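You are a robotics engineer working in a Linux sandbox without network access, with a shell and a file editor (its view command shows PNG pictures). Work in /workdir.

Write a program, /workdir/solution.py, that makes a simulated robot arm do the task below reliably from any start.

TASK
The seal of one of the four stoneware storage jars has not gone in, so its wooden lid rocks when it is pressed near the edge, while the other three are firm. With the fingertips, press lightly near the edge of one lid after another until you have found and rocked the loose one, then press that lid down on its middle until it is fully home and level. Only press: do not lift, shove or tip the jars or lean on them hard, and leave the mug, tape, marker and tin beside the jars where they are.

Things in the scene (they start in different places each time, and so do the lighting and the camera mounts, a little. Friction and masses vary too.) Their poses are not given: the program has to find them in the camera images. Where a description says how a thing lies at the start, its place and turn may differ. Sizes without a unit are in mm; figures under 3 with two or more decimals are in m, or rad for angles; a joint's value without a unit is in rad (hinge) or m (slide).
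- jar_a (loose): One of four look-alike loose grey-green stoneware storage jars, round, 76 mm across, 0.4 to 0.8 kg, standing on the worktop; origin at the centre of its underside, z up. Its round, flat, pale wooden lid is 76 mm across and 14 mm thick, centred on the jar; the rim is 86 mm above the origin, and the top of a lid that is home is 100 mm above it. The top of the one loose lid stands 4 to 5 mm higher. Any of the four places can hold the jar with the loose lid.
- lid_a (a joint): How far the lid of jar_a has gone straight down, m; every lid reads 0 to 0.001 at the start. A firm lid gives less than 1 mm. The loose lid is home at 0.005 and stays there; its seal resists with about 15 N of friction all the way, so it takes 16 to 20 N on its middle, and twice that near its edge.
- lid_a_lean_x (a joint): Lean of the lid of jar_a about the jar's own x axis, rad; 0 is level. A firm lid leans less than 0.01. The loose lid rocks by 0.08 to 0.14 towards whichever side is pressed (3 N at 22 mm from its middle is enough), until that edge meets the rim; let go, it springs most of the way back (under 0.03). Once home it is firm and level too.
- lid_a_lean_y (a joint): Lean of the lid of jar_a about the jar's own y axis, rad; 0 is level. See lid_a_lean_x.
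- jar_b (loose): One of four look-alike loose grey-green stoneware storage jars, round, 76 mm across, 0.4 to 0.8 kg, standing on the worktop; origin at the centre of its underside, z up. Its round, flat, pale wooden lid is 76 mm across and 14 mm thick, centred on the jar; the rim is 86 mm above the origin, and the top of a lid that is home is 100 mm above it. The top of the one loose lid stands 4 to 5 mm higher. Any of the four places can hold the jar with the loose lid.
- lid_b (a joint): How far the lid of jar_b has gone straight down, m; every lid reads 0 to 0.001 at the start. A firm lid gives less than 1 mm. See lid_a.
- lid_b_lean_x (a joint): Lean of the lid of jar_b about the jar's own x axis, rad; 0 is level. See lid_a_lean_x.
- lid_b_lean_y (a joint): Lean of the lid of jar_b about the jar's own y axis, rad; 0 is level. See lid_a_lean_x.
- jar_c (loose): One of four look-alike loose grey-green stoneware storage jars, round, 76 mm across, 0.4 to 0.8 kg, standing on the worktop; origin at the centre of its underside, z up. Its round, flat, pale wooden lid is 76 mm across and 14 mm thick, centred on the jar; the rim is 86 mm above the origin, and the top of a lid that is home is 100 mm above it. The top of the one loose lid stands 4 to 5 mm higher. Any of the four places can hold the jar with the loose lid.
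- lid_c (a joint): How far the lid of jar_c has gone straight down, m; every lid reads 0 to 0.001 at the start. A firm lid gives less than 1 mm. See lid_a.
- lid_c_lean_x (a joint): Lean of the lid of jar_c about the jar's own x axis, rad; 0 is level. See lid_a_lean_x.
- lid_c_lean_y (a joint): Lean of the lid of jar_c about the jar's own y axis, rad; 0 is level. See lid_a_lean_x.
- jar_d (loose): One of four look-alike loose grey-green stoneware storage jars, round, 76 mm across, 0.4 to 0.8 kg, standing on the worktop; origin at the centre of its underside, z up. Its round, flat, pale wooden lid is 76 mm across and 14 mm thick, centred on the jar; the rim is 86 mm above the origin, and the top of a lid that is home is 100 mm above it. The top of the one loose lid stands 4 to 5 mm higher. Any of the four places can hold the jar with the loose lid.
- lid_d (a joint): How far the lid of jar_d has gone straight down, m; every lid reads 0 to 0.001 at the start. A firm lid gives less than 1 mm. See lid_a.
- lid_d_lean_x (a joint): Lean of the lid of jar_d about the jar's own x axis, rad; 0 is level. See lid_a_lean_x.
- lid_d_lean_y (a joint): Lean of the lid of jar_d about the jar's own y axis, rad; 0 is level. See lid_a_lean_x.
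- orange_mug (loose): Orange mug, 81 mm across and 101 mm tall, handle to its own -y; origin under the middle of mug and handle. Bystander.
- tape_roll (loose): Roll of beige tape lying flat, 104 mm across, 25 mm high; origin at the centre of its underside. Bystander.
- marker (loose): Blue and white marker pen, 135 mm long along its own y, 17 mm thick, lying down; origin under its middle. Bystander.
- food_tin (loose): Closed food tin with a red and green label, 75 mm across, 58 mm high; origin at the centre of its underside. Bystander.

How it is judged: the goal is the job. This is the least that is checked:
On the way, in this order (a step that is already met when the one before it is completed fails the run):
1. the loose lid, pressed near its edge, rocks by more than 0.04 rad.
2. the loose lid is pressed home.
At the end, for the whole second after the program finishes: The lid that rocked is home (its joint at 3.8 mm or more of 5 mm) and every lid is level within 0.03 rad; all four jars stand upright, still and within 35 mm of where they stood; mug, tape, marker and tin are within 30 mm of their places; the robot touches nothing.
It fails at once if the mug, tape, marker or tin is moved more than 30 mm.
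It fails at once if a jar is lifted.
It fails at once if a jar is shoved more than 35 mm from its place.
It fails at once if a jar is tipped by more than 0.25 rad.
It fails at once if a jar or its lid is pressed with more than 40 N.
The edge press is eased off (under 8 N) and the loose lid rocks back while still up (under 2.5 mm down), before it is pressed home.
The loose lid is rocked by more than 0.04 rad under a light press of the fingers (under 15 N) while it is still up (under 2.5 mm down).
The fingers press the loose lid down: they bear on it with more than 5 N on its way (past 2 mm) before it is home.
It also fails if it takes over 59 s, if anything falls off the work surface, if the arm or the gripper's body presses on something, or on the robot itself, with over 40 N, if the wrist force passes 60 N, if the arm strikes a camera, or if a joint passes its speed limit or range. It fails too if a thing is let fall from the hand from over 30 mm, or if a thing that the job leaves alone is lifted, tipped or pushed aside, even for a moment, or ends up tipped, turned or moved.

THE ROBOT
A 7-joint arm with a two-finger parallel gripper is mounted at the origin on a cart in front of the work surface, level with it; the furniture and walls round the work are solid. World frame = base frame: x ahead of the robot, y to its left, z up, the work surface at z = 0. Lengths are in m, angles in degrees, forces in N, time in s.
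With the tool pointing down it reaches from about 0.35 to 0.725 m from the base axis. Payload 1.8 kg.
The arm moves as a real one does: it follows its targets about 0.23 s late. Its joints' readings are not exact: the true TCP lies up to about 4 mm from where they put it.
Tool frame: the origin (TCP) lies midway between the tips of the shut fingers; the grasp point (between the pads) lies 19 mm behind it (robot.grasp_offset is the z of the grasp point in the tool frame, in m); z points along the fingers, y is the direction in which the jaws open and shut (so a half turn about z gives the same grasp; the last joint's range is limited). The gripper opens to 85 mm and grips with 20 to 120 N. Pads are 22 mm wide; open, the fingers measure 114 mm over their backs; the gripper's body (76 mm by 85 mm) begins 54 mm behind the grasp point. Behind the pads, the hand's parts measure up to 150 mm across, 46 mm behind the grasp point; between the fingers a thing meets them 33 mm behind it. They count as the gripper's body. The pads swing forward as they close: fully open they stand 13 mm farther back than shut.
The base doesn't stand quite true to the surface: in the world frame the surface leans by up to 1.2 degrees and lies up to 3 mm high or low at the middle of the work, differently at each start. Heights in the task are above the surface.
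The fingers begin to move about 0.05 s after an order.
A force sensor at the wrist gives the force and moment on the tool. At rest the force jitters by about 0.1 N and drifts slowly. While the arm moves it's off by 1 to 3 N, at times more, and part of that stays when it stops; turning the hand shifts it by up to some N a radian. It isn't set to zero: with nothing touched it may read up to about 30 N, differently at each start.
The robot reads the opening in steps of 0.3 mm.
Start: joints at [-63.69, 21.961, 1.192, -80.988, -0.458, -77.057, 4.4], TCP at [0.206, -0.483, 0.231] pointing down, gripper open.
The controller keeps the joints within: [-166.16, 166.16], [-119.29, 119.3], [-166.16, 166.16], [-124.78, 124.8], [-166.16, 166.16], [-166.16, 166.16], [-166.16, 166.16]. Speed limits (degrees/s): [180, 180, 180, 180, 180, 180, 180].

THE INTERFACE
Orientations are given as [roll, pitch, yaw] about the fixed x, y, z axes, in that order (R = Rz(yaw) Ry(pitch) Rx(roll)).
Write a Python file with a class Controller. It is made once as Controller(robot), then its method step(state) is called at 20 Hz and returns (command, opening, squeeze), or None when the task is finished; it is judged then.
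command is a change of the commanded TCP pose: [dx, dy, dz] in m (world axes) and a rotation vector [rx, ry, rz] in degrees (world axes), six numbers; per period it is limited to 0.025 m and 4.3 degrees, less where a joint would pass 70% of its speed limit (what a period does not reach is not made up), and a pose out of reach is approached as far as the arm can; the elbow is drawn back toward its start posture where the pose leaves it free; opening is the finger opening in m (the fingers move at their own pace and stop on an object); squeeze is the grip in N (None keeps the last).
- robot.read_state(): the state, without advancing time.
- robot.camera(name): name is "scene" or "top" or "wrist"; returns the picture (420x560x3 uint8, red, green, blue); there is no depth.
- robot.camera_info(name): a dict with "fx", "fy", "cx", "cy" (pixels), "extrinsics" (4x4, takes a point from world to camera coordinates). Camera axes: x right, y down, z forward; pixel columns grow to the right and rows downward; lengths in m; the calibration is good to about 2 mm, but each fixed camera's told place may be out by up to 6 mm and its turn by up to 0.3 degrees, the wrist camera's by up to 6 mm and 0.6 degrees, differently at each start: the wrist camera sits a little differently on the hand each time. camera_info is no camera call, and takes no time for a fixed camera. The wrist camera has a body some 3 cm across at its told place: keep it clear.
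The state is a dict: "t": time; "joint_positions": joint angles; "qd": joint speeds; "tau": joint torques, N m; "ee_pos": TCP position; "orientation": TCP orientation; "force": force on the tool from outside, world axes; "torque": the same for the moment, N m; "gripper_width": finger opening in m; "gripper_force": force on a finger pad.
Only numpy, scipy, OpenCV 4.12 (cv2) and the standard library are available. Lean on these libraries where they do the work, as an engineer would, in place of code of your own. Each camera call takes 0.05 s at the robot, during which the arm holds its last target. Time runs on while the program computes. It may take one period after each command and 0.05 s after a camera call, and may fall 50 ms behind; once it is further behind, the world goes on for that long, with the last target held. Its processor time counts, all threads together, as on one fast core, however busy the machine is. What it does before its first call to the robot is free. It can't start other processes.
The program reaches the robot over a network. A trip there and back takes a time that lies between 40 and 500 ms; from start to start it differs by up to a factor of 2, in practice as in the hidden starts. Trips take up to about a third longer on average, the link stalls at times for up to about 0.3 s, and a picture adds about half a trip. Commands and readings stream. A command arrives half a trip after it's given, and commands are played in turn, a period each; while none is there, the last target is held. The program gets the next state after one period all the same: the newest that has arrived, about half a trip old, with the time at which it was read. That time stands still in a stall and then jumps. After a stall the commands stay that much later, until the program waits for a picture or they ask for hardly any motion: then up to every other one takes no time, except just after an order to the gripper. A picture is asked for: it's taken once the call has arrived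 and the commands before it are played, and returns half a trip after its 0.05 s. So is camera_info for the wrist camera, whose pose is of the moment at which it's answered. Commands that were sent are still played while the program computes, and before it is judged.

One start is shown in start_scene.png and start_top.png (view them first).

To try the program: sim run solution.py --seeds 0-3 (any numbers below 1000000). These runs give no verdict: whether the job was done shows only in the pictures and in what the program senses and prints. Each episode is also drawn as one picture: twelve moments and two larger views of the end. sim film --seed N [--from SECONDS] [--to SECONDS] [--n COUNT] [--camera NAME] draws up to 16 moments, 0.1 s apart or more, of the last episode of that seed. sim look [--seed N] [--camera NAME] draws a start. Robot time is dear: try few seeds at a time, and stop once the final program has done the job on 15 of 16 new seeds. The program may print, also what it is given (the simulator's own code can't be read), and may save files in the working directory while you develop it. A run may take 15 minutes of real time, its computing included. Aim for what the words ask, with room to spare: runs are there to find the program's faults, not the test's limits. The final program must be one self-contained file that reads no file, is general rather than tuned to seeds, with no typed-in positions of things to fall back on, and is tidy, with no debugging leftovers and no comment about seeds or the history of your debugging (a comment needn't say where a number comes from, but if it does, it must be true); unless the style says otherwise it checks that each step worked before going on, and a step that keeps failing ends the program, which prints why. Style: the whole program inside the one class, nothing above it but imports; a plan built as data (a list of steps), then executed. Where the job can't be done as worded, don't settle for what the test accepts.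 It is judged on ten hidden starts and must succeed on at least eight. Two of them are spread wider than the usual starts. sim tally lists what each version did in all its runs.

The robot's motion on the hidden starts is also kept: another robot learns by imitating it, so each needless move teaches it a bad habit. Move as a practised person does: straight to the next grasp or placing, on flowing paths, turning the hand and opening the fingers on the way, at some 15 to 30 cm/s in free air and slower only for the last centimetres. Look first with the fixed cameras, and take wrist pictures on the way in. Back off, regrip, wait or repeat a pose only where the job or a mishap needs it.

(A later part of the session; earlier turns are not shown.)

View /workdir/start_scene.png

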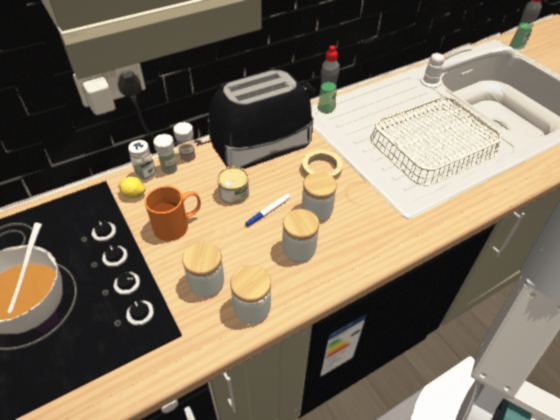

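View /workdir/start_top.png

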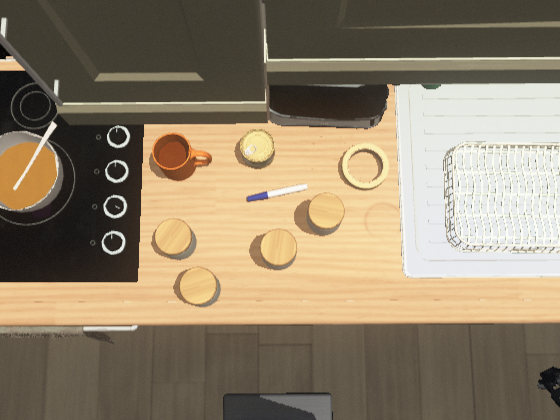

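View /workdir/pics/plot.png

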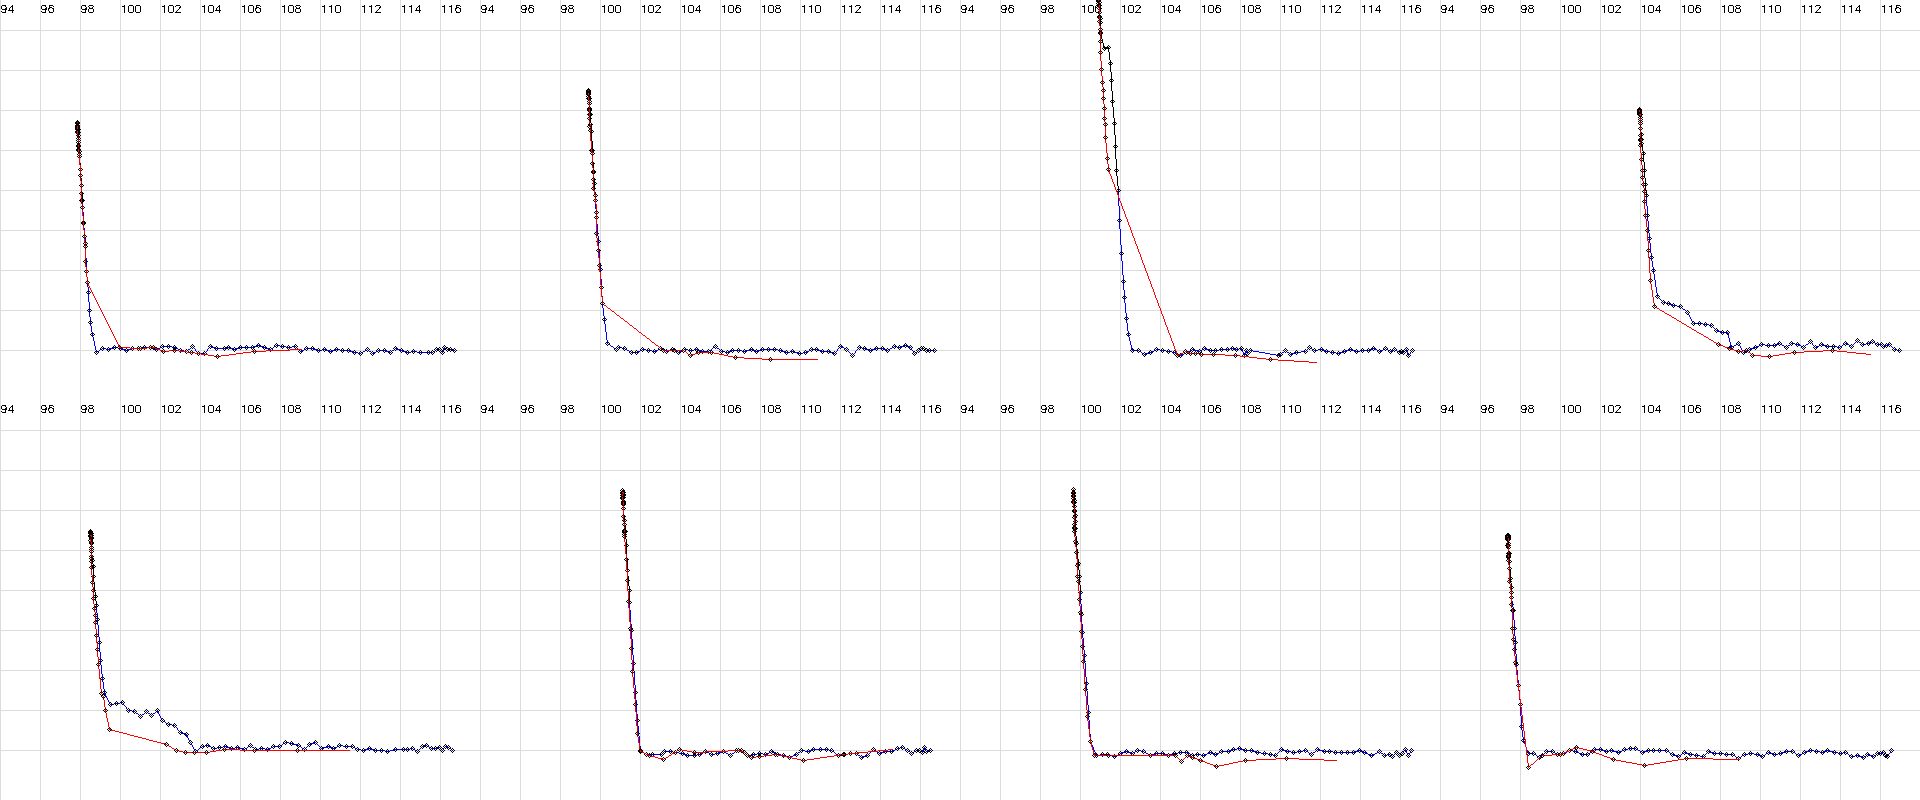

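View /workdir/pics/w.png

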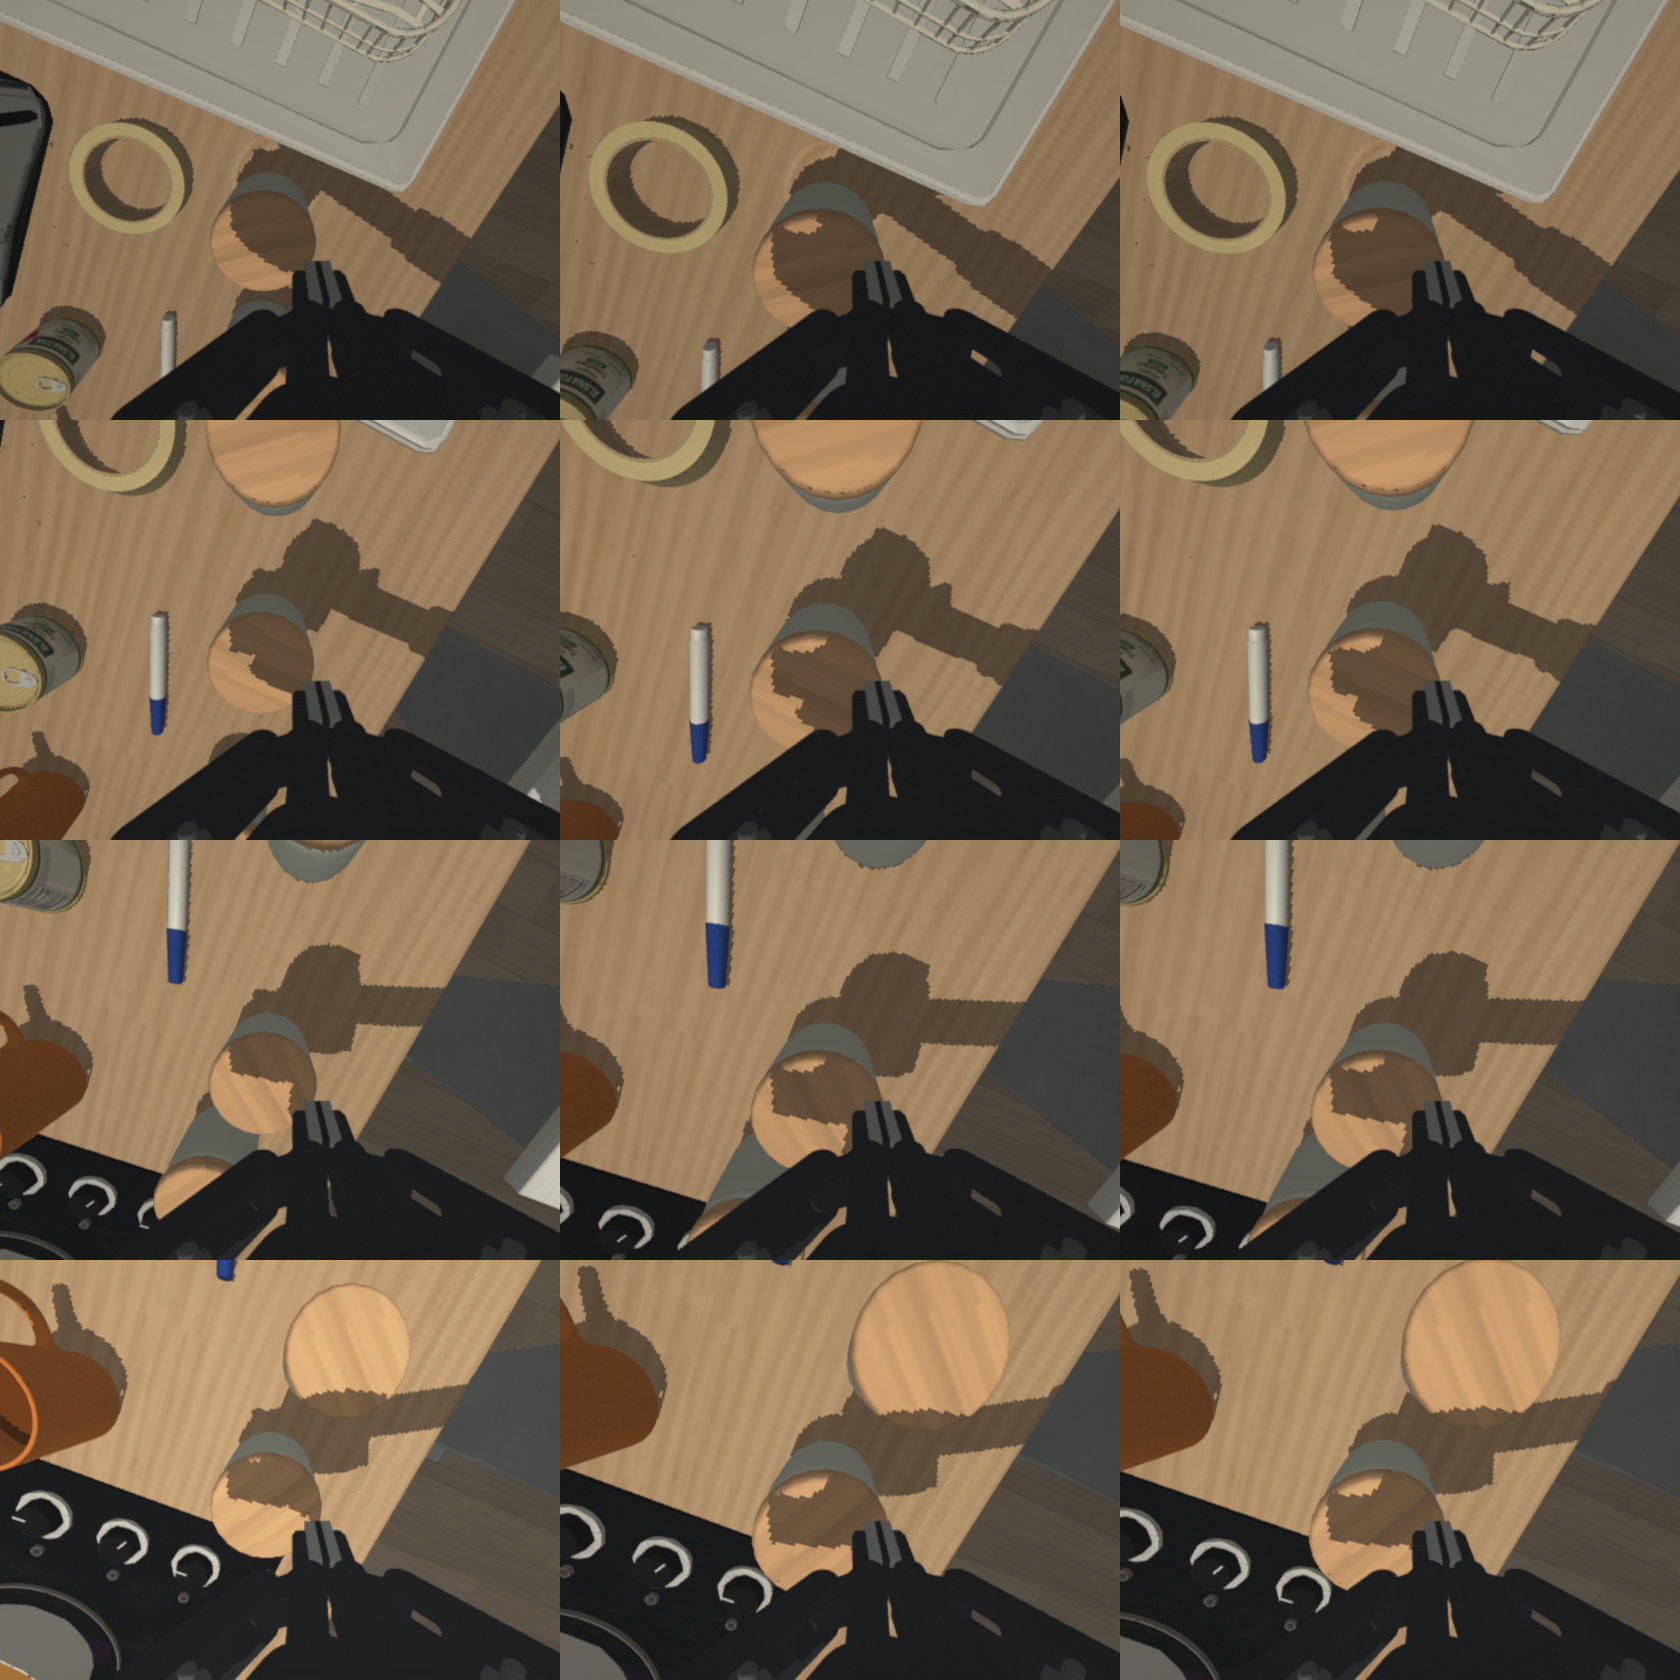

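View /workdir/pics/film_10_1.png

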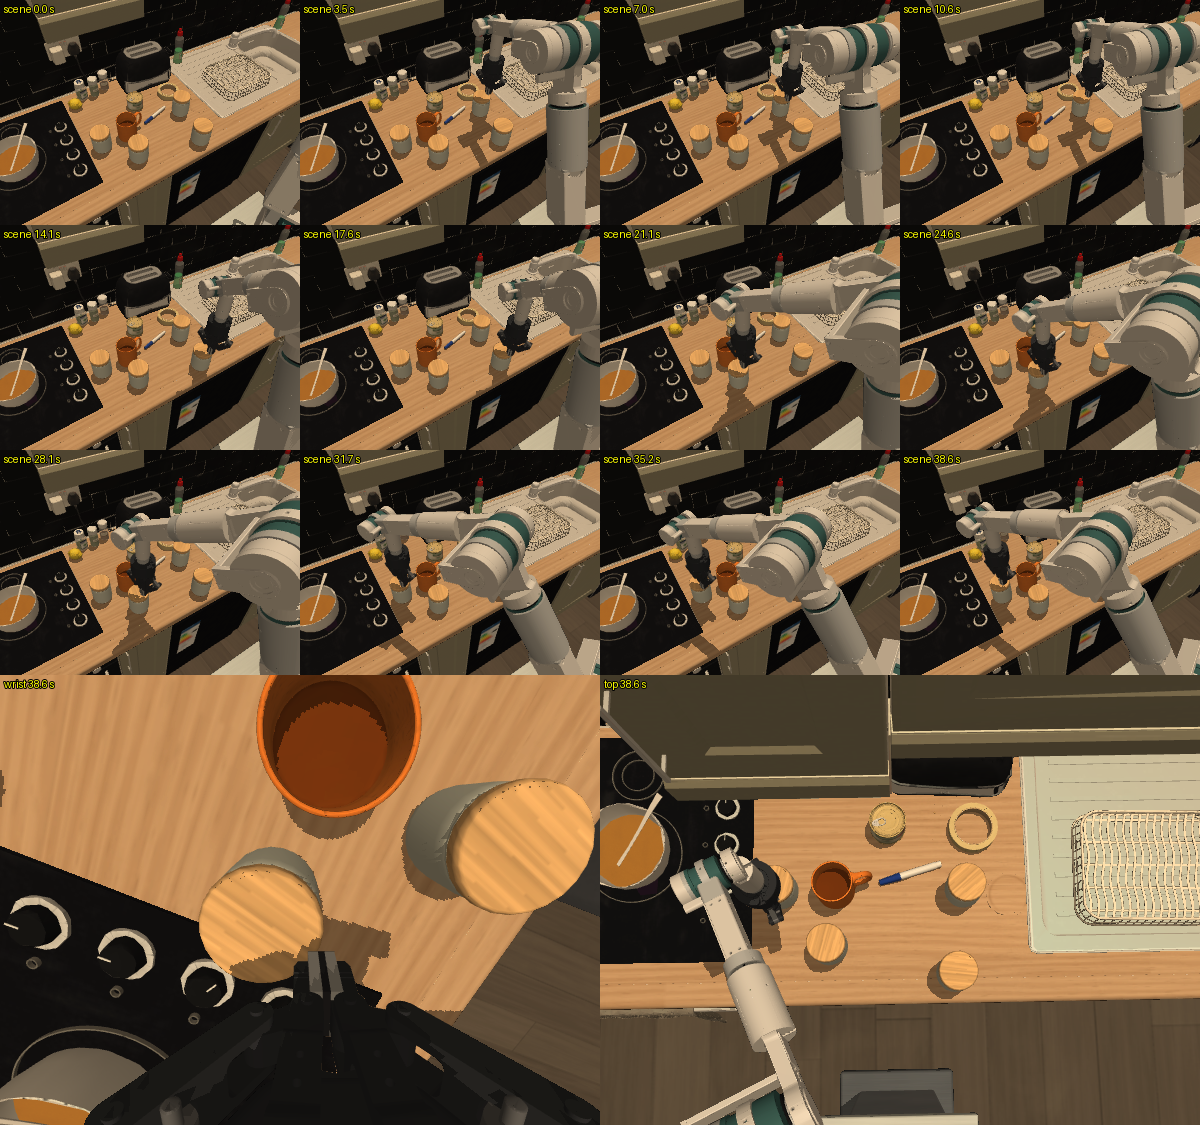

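```bash
cd /workdir; cat > dev/t.py <<'E'
import pickle,glob,cv2,numpy as np,os
from scipy.spatial.transform import Rotation as R
np.set_printoptions(precision=4,suppress=True,linewidth=160)
ims=[];im2=[]
for r,k in enumerate((89406479,84283515)):
    e=pickle.load(open(f'data/e_{k}.pkl','rb')); L=e['log']
    off=np.array([.206,-.483,.231])-L[0]['ee_pos']
    for j in range(4):
        l=[l for l in L if l['tag']==f'down{j}'][25]; print((l['ee_pos']-l['cmd']-off)*1e3,l['orientation']-L[0]['orientation']*[0,0,1],L[0]['orientation'],l['joint_positions'].round(0))
    for tag,im,i,s in e['pics'][::3]:
        T=np.eye(4);T[:3,:3]=R.from_euler('xyz',s['orientation'],degrees=True).as_matrix();T[:3,3]=s['ee_pos']
        H=np.linalg.inv(T)@np.linalg.inv(i['extrinsics']); 
        c=np.linalg.inv(H)@[.011,0,0,1]
        print(H[:3,3],R.from_matrix(H[:3,:3]).as_euler('xyz',degrees=True),i['fx']*c[0]/c[2]+i['cx'],i['fy']*c[1]/c[2]+i['cy'],s['gripper_width'])
        ims.append(cv2.resize(im[240:330,270:360],None,fx=5,fy=5,interpolation=cv2.INTER_NEAREST))
        im2.append(cv2.resize(im[155:305,185:335],None,fx=3,fy=3,interpolation=cv2.INTER_CUBIC))
    print(np.diff([l['t'] for l in L]).round(3)[np.abs(np.diff([l['t'] for l in L])-.05)>.02])
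ims=ims+im2
cv2.imwrite('pics/w.png',cv2.convertScaleAbs(np.vstack([np.hstack(ims[i:i+4]) for i in range(0,16,4)])[...,::-1],alpha=1.3))
E
python3 dev/t.py
```

View /workdir/pics/w.png

```text
[0.2872 0.2114 2.3914] [179.2563  -0.4285  -0.5481] [-179.2522    0.4213  -66.3077] [-21.  37.   5. -77.  -4. -67.  51.]
[0.2795 0.2198 2.3988] [179.2571  -0.4284  -0.5467] [-179.2522    0.4213  -66.3077] [ -7.  28.   0. -93.  -1. -60.  61.]
[0.25   0.2502 2.4181] [179.2541  -0.4254  -0.5448] [-179.2522    0.4213  -66.3077] [ 15.  24.  -0. -99.  -0. -58.  82.]
[0.2681 0.214  2.5496] [179.2577  -0.4269  -0.5493] [-179.2522    0.4213  -66.3077] [ 26.  28.   0. -92.  -1. -61.  94.]
[ 0.0804 -0.0145 -0.1428] [-18.5622   0.0617  90.0122] 312.08240009610336 247.34962472902595 0.0
[ 0.0804 -0.0145 -0.1428] [-18.5654   0.0658  90.0099] 312.076907931285 247.34094241353424 0.0
[ 0.0804 -0.0145 -0.1428] [-18.5643   0.062   90.0125] 312.0940198104133 247.31387467787994 0.0
[ 0.0804 -0.0145 -0.1428] [-18.563    0.0618  90.014 ] 312.09291305419146 247.34531846471174 0.0
[0.267 0.075 0.333 0.292 0.    0.117 0.283 0.275 0.017 0.083 0.292 0.283 0.275 0.075 0.025 0.    0.    0.    0.    0.275 0.308 0.    0.    0.    0.225 0.642
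 0.017 0.    0.    0.183 0.467 0.025 0.    0.    0.    0.225 0.308 0.275]
[0.2604 0.2129 2.2811] [179.3311  -0.2571   0.0811] [-179.3336    0.2596  -66.9402] [-14.  34.   5. -81.  -4. -65.  58.]
[0.2721 0.2288 2.2723] [179.3312  -0.2562   0.0819] [-179.3336    0.2596  -66.9402] [  -9.   17.   -4. -110.    1.  -54.   54.]
[0.2668 0.2252 2.2808] [179.331   -0.2574   0.0849] [-179.3336    0.2596  -66.9402] [  20.   22.    0. -101.   -0.  -57.   87.]
[ 0.3749 -0.1372  2.3109] [179.3324  -0.2796   0.0516] [-179.3336    0.2596  -66.9402] [ 23.  38.   3. -74.  -2. -68.  94.]
[ 0.0804 -0.0145 -0.1428] [-18.5636   0.062   90.0122] 312.11227865692456 247.3270975160629 0.0
[ 0.0804 -0.0144 -0.1428] [-18.5616   0.063   90.014 ] 312.05396044104924 247.35251779316522 0.0
[ 0.0804 -0.0145 -0.1428] [-18.5634   0.062   90.0109] 312.1044594072416 247.33085510389083 0.0
[ 0.0804 -0.0145 -0.1428] [-18.563    0.0634  90.0108] 312.0900992934306 247.3225975014944 0.0
[0.275 0.242 0.233 0.225 0.233 0.025 0.075 0.267 0.225 0.233 0.233 0.233 0.    0.1   0.25  0.233 0.233]
```

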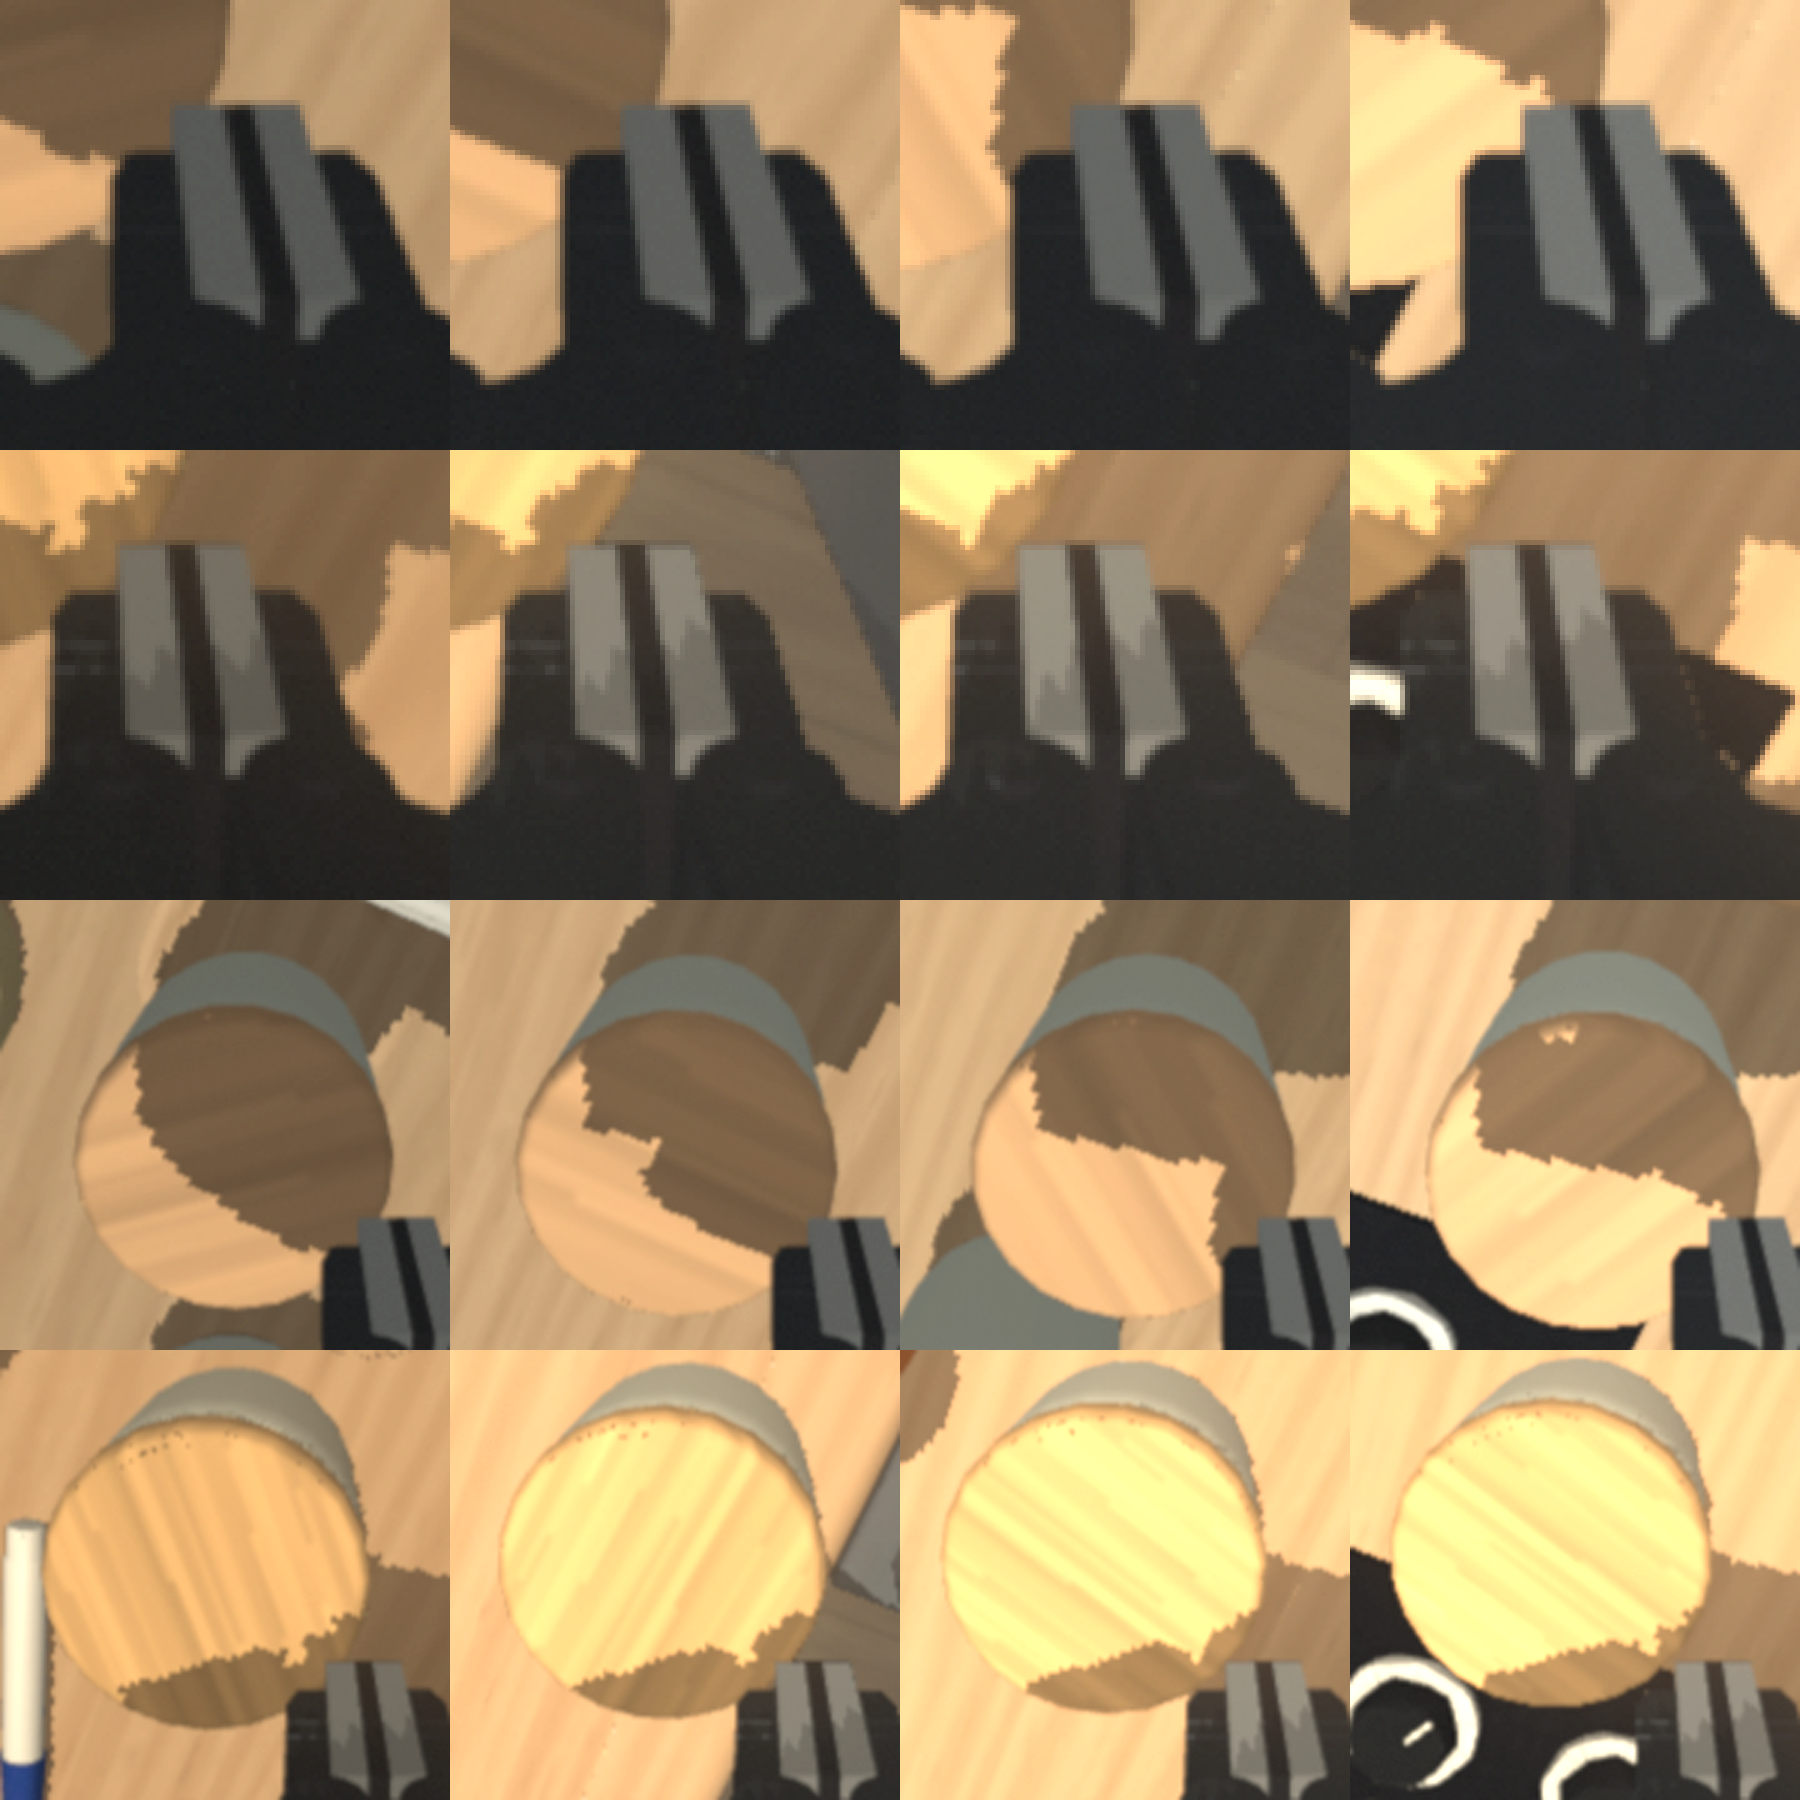

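```bash
cd /workdir; cat > dev/t.py <<'E'
import pickle,glob,cv2,numpy as np,os
from scipy.spatial.transform import Rotation as R
np.set_printoptions(precision=4,suppress=True,linewidth=160)
H=np.eye(4);H[:3,:3]=R.from_euler('xyz',[-18.563,.062,90.012],degrees=True).as_matrix();H[:3,3]=[.0804,-.0145,-.1428]
ims=[]
for f in sorted(glob.glob('data/g_*.pkl')):
    d=pickle.load(open(f,'rb'));i=d['wrist_info']
    z=cv2.convertScaleAbs(cv2.resize(d['wrist'][240:330,185:445],None,fx=3.5,fy=3.5,interpolation=cv2.INTER_CUBIC),alpha=1.6)
    for y in(-.0428,.0428):
      for x,zz in((.011,-.013),(-.011,-.013),(.011,-.0505)):
        c=np.linalg.inv(H)@[x,y,zz,1];u,v=i['fx']*c[0]/c[2]+i['cx'],i['fy']*c[1]/c[2]+i['cy']
        cv2.circle(z,(int((u-184.5)*3.5),int((v-239.5)*3.5)),3,(255,0,0),-1)
    ims.append(z)
cv2.imwrite('pics/w.png',np.vstack([np.hstack(ims[i:i+2]) for i in range(0,8,2)])[...,::-1])
for r,k in enumerate((89406479,84283515)):
    e=pickle.load(open(f'data/e_{k}.pkl','rb')); L=e['log']
    off=np.array([.206,-.483,.231])-L[0]['ee_pos']
    for j in range(4):
        f0=[l for l in L if l['tag']==f'down{j}'][0]['force']
        l=[l for l in L if l['tag']==f'up{j}'][2]; h=[l for l in L if l['tag']==f'hold{j}'][-1]; print(np.hypot(*l['ee_pos'][:2]).round(2),(l['ee_pos']-h['cmd']-off)*1e3,l['force']-f0)
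E
python3 dev/t.py
```

View /workdir/pics/w.png

```text
0.61 [ 0.466  -0.3016  3.5167] [-1.9335  1.5396 11.3741]
0.52 [ 1.0018 -0.6433  3.2851] [-3.172   1.0471 12.891 ]
0.49 [0.1936 0.0468 3.8818] [-4.1325  0.4668 17.3387]
0.53 [ 1.6637 -0.2458  3.0375] [-3.0595 -0.7251 11.982 ]
0.59 [ 1.2823 -0.8167  3.0056] [-2.2764  0.2685 10.8531]
0.42 [ 1.1561 -0.7444  2.6274] [-2.647   0.7338 12.9765]
0.47 [1.6635 0.0372 2.9516] [-2.4011  0.4619 13.0311]
0.61 [1.6291 0.3484 3.6903] [-2.7019 -0.5175 10.6551]
```

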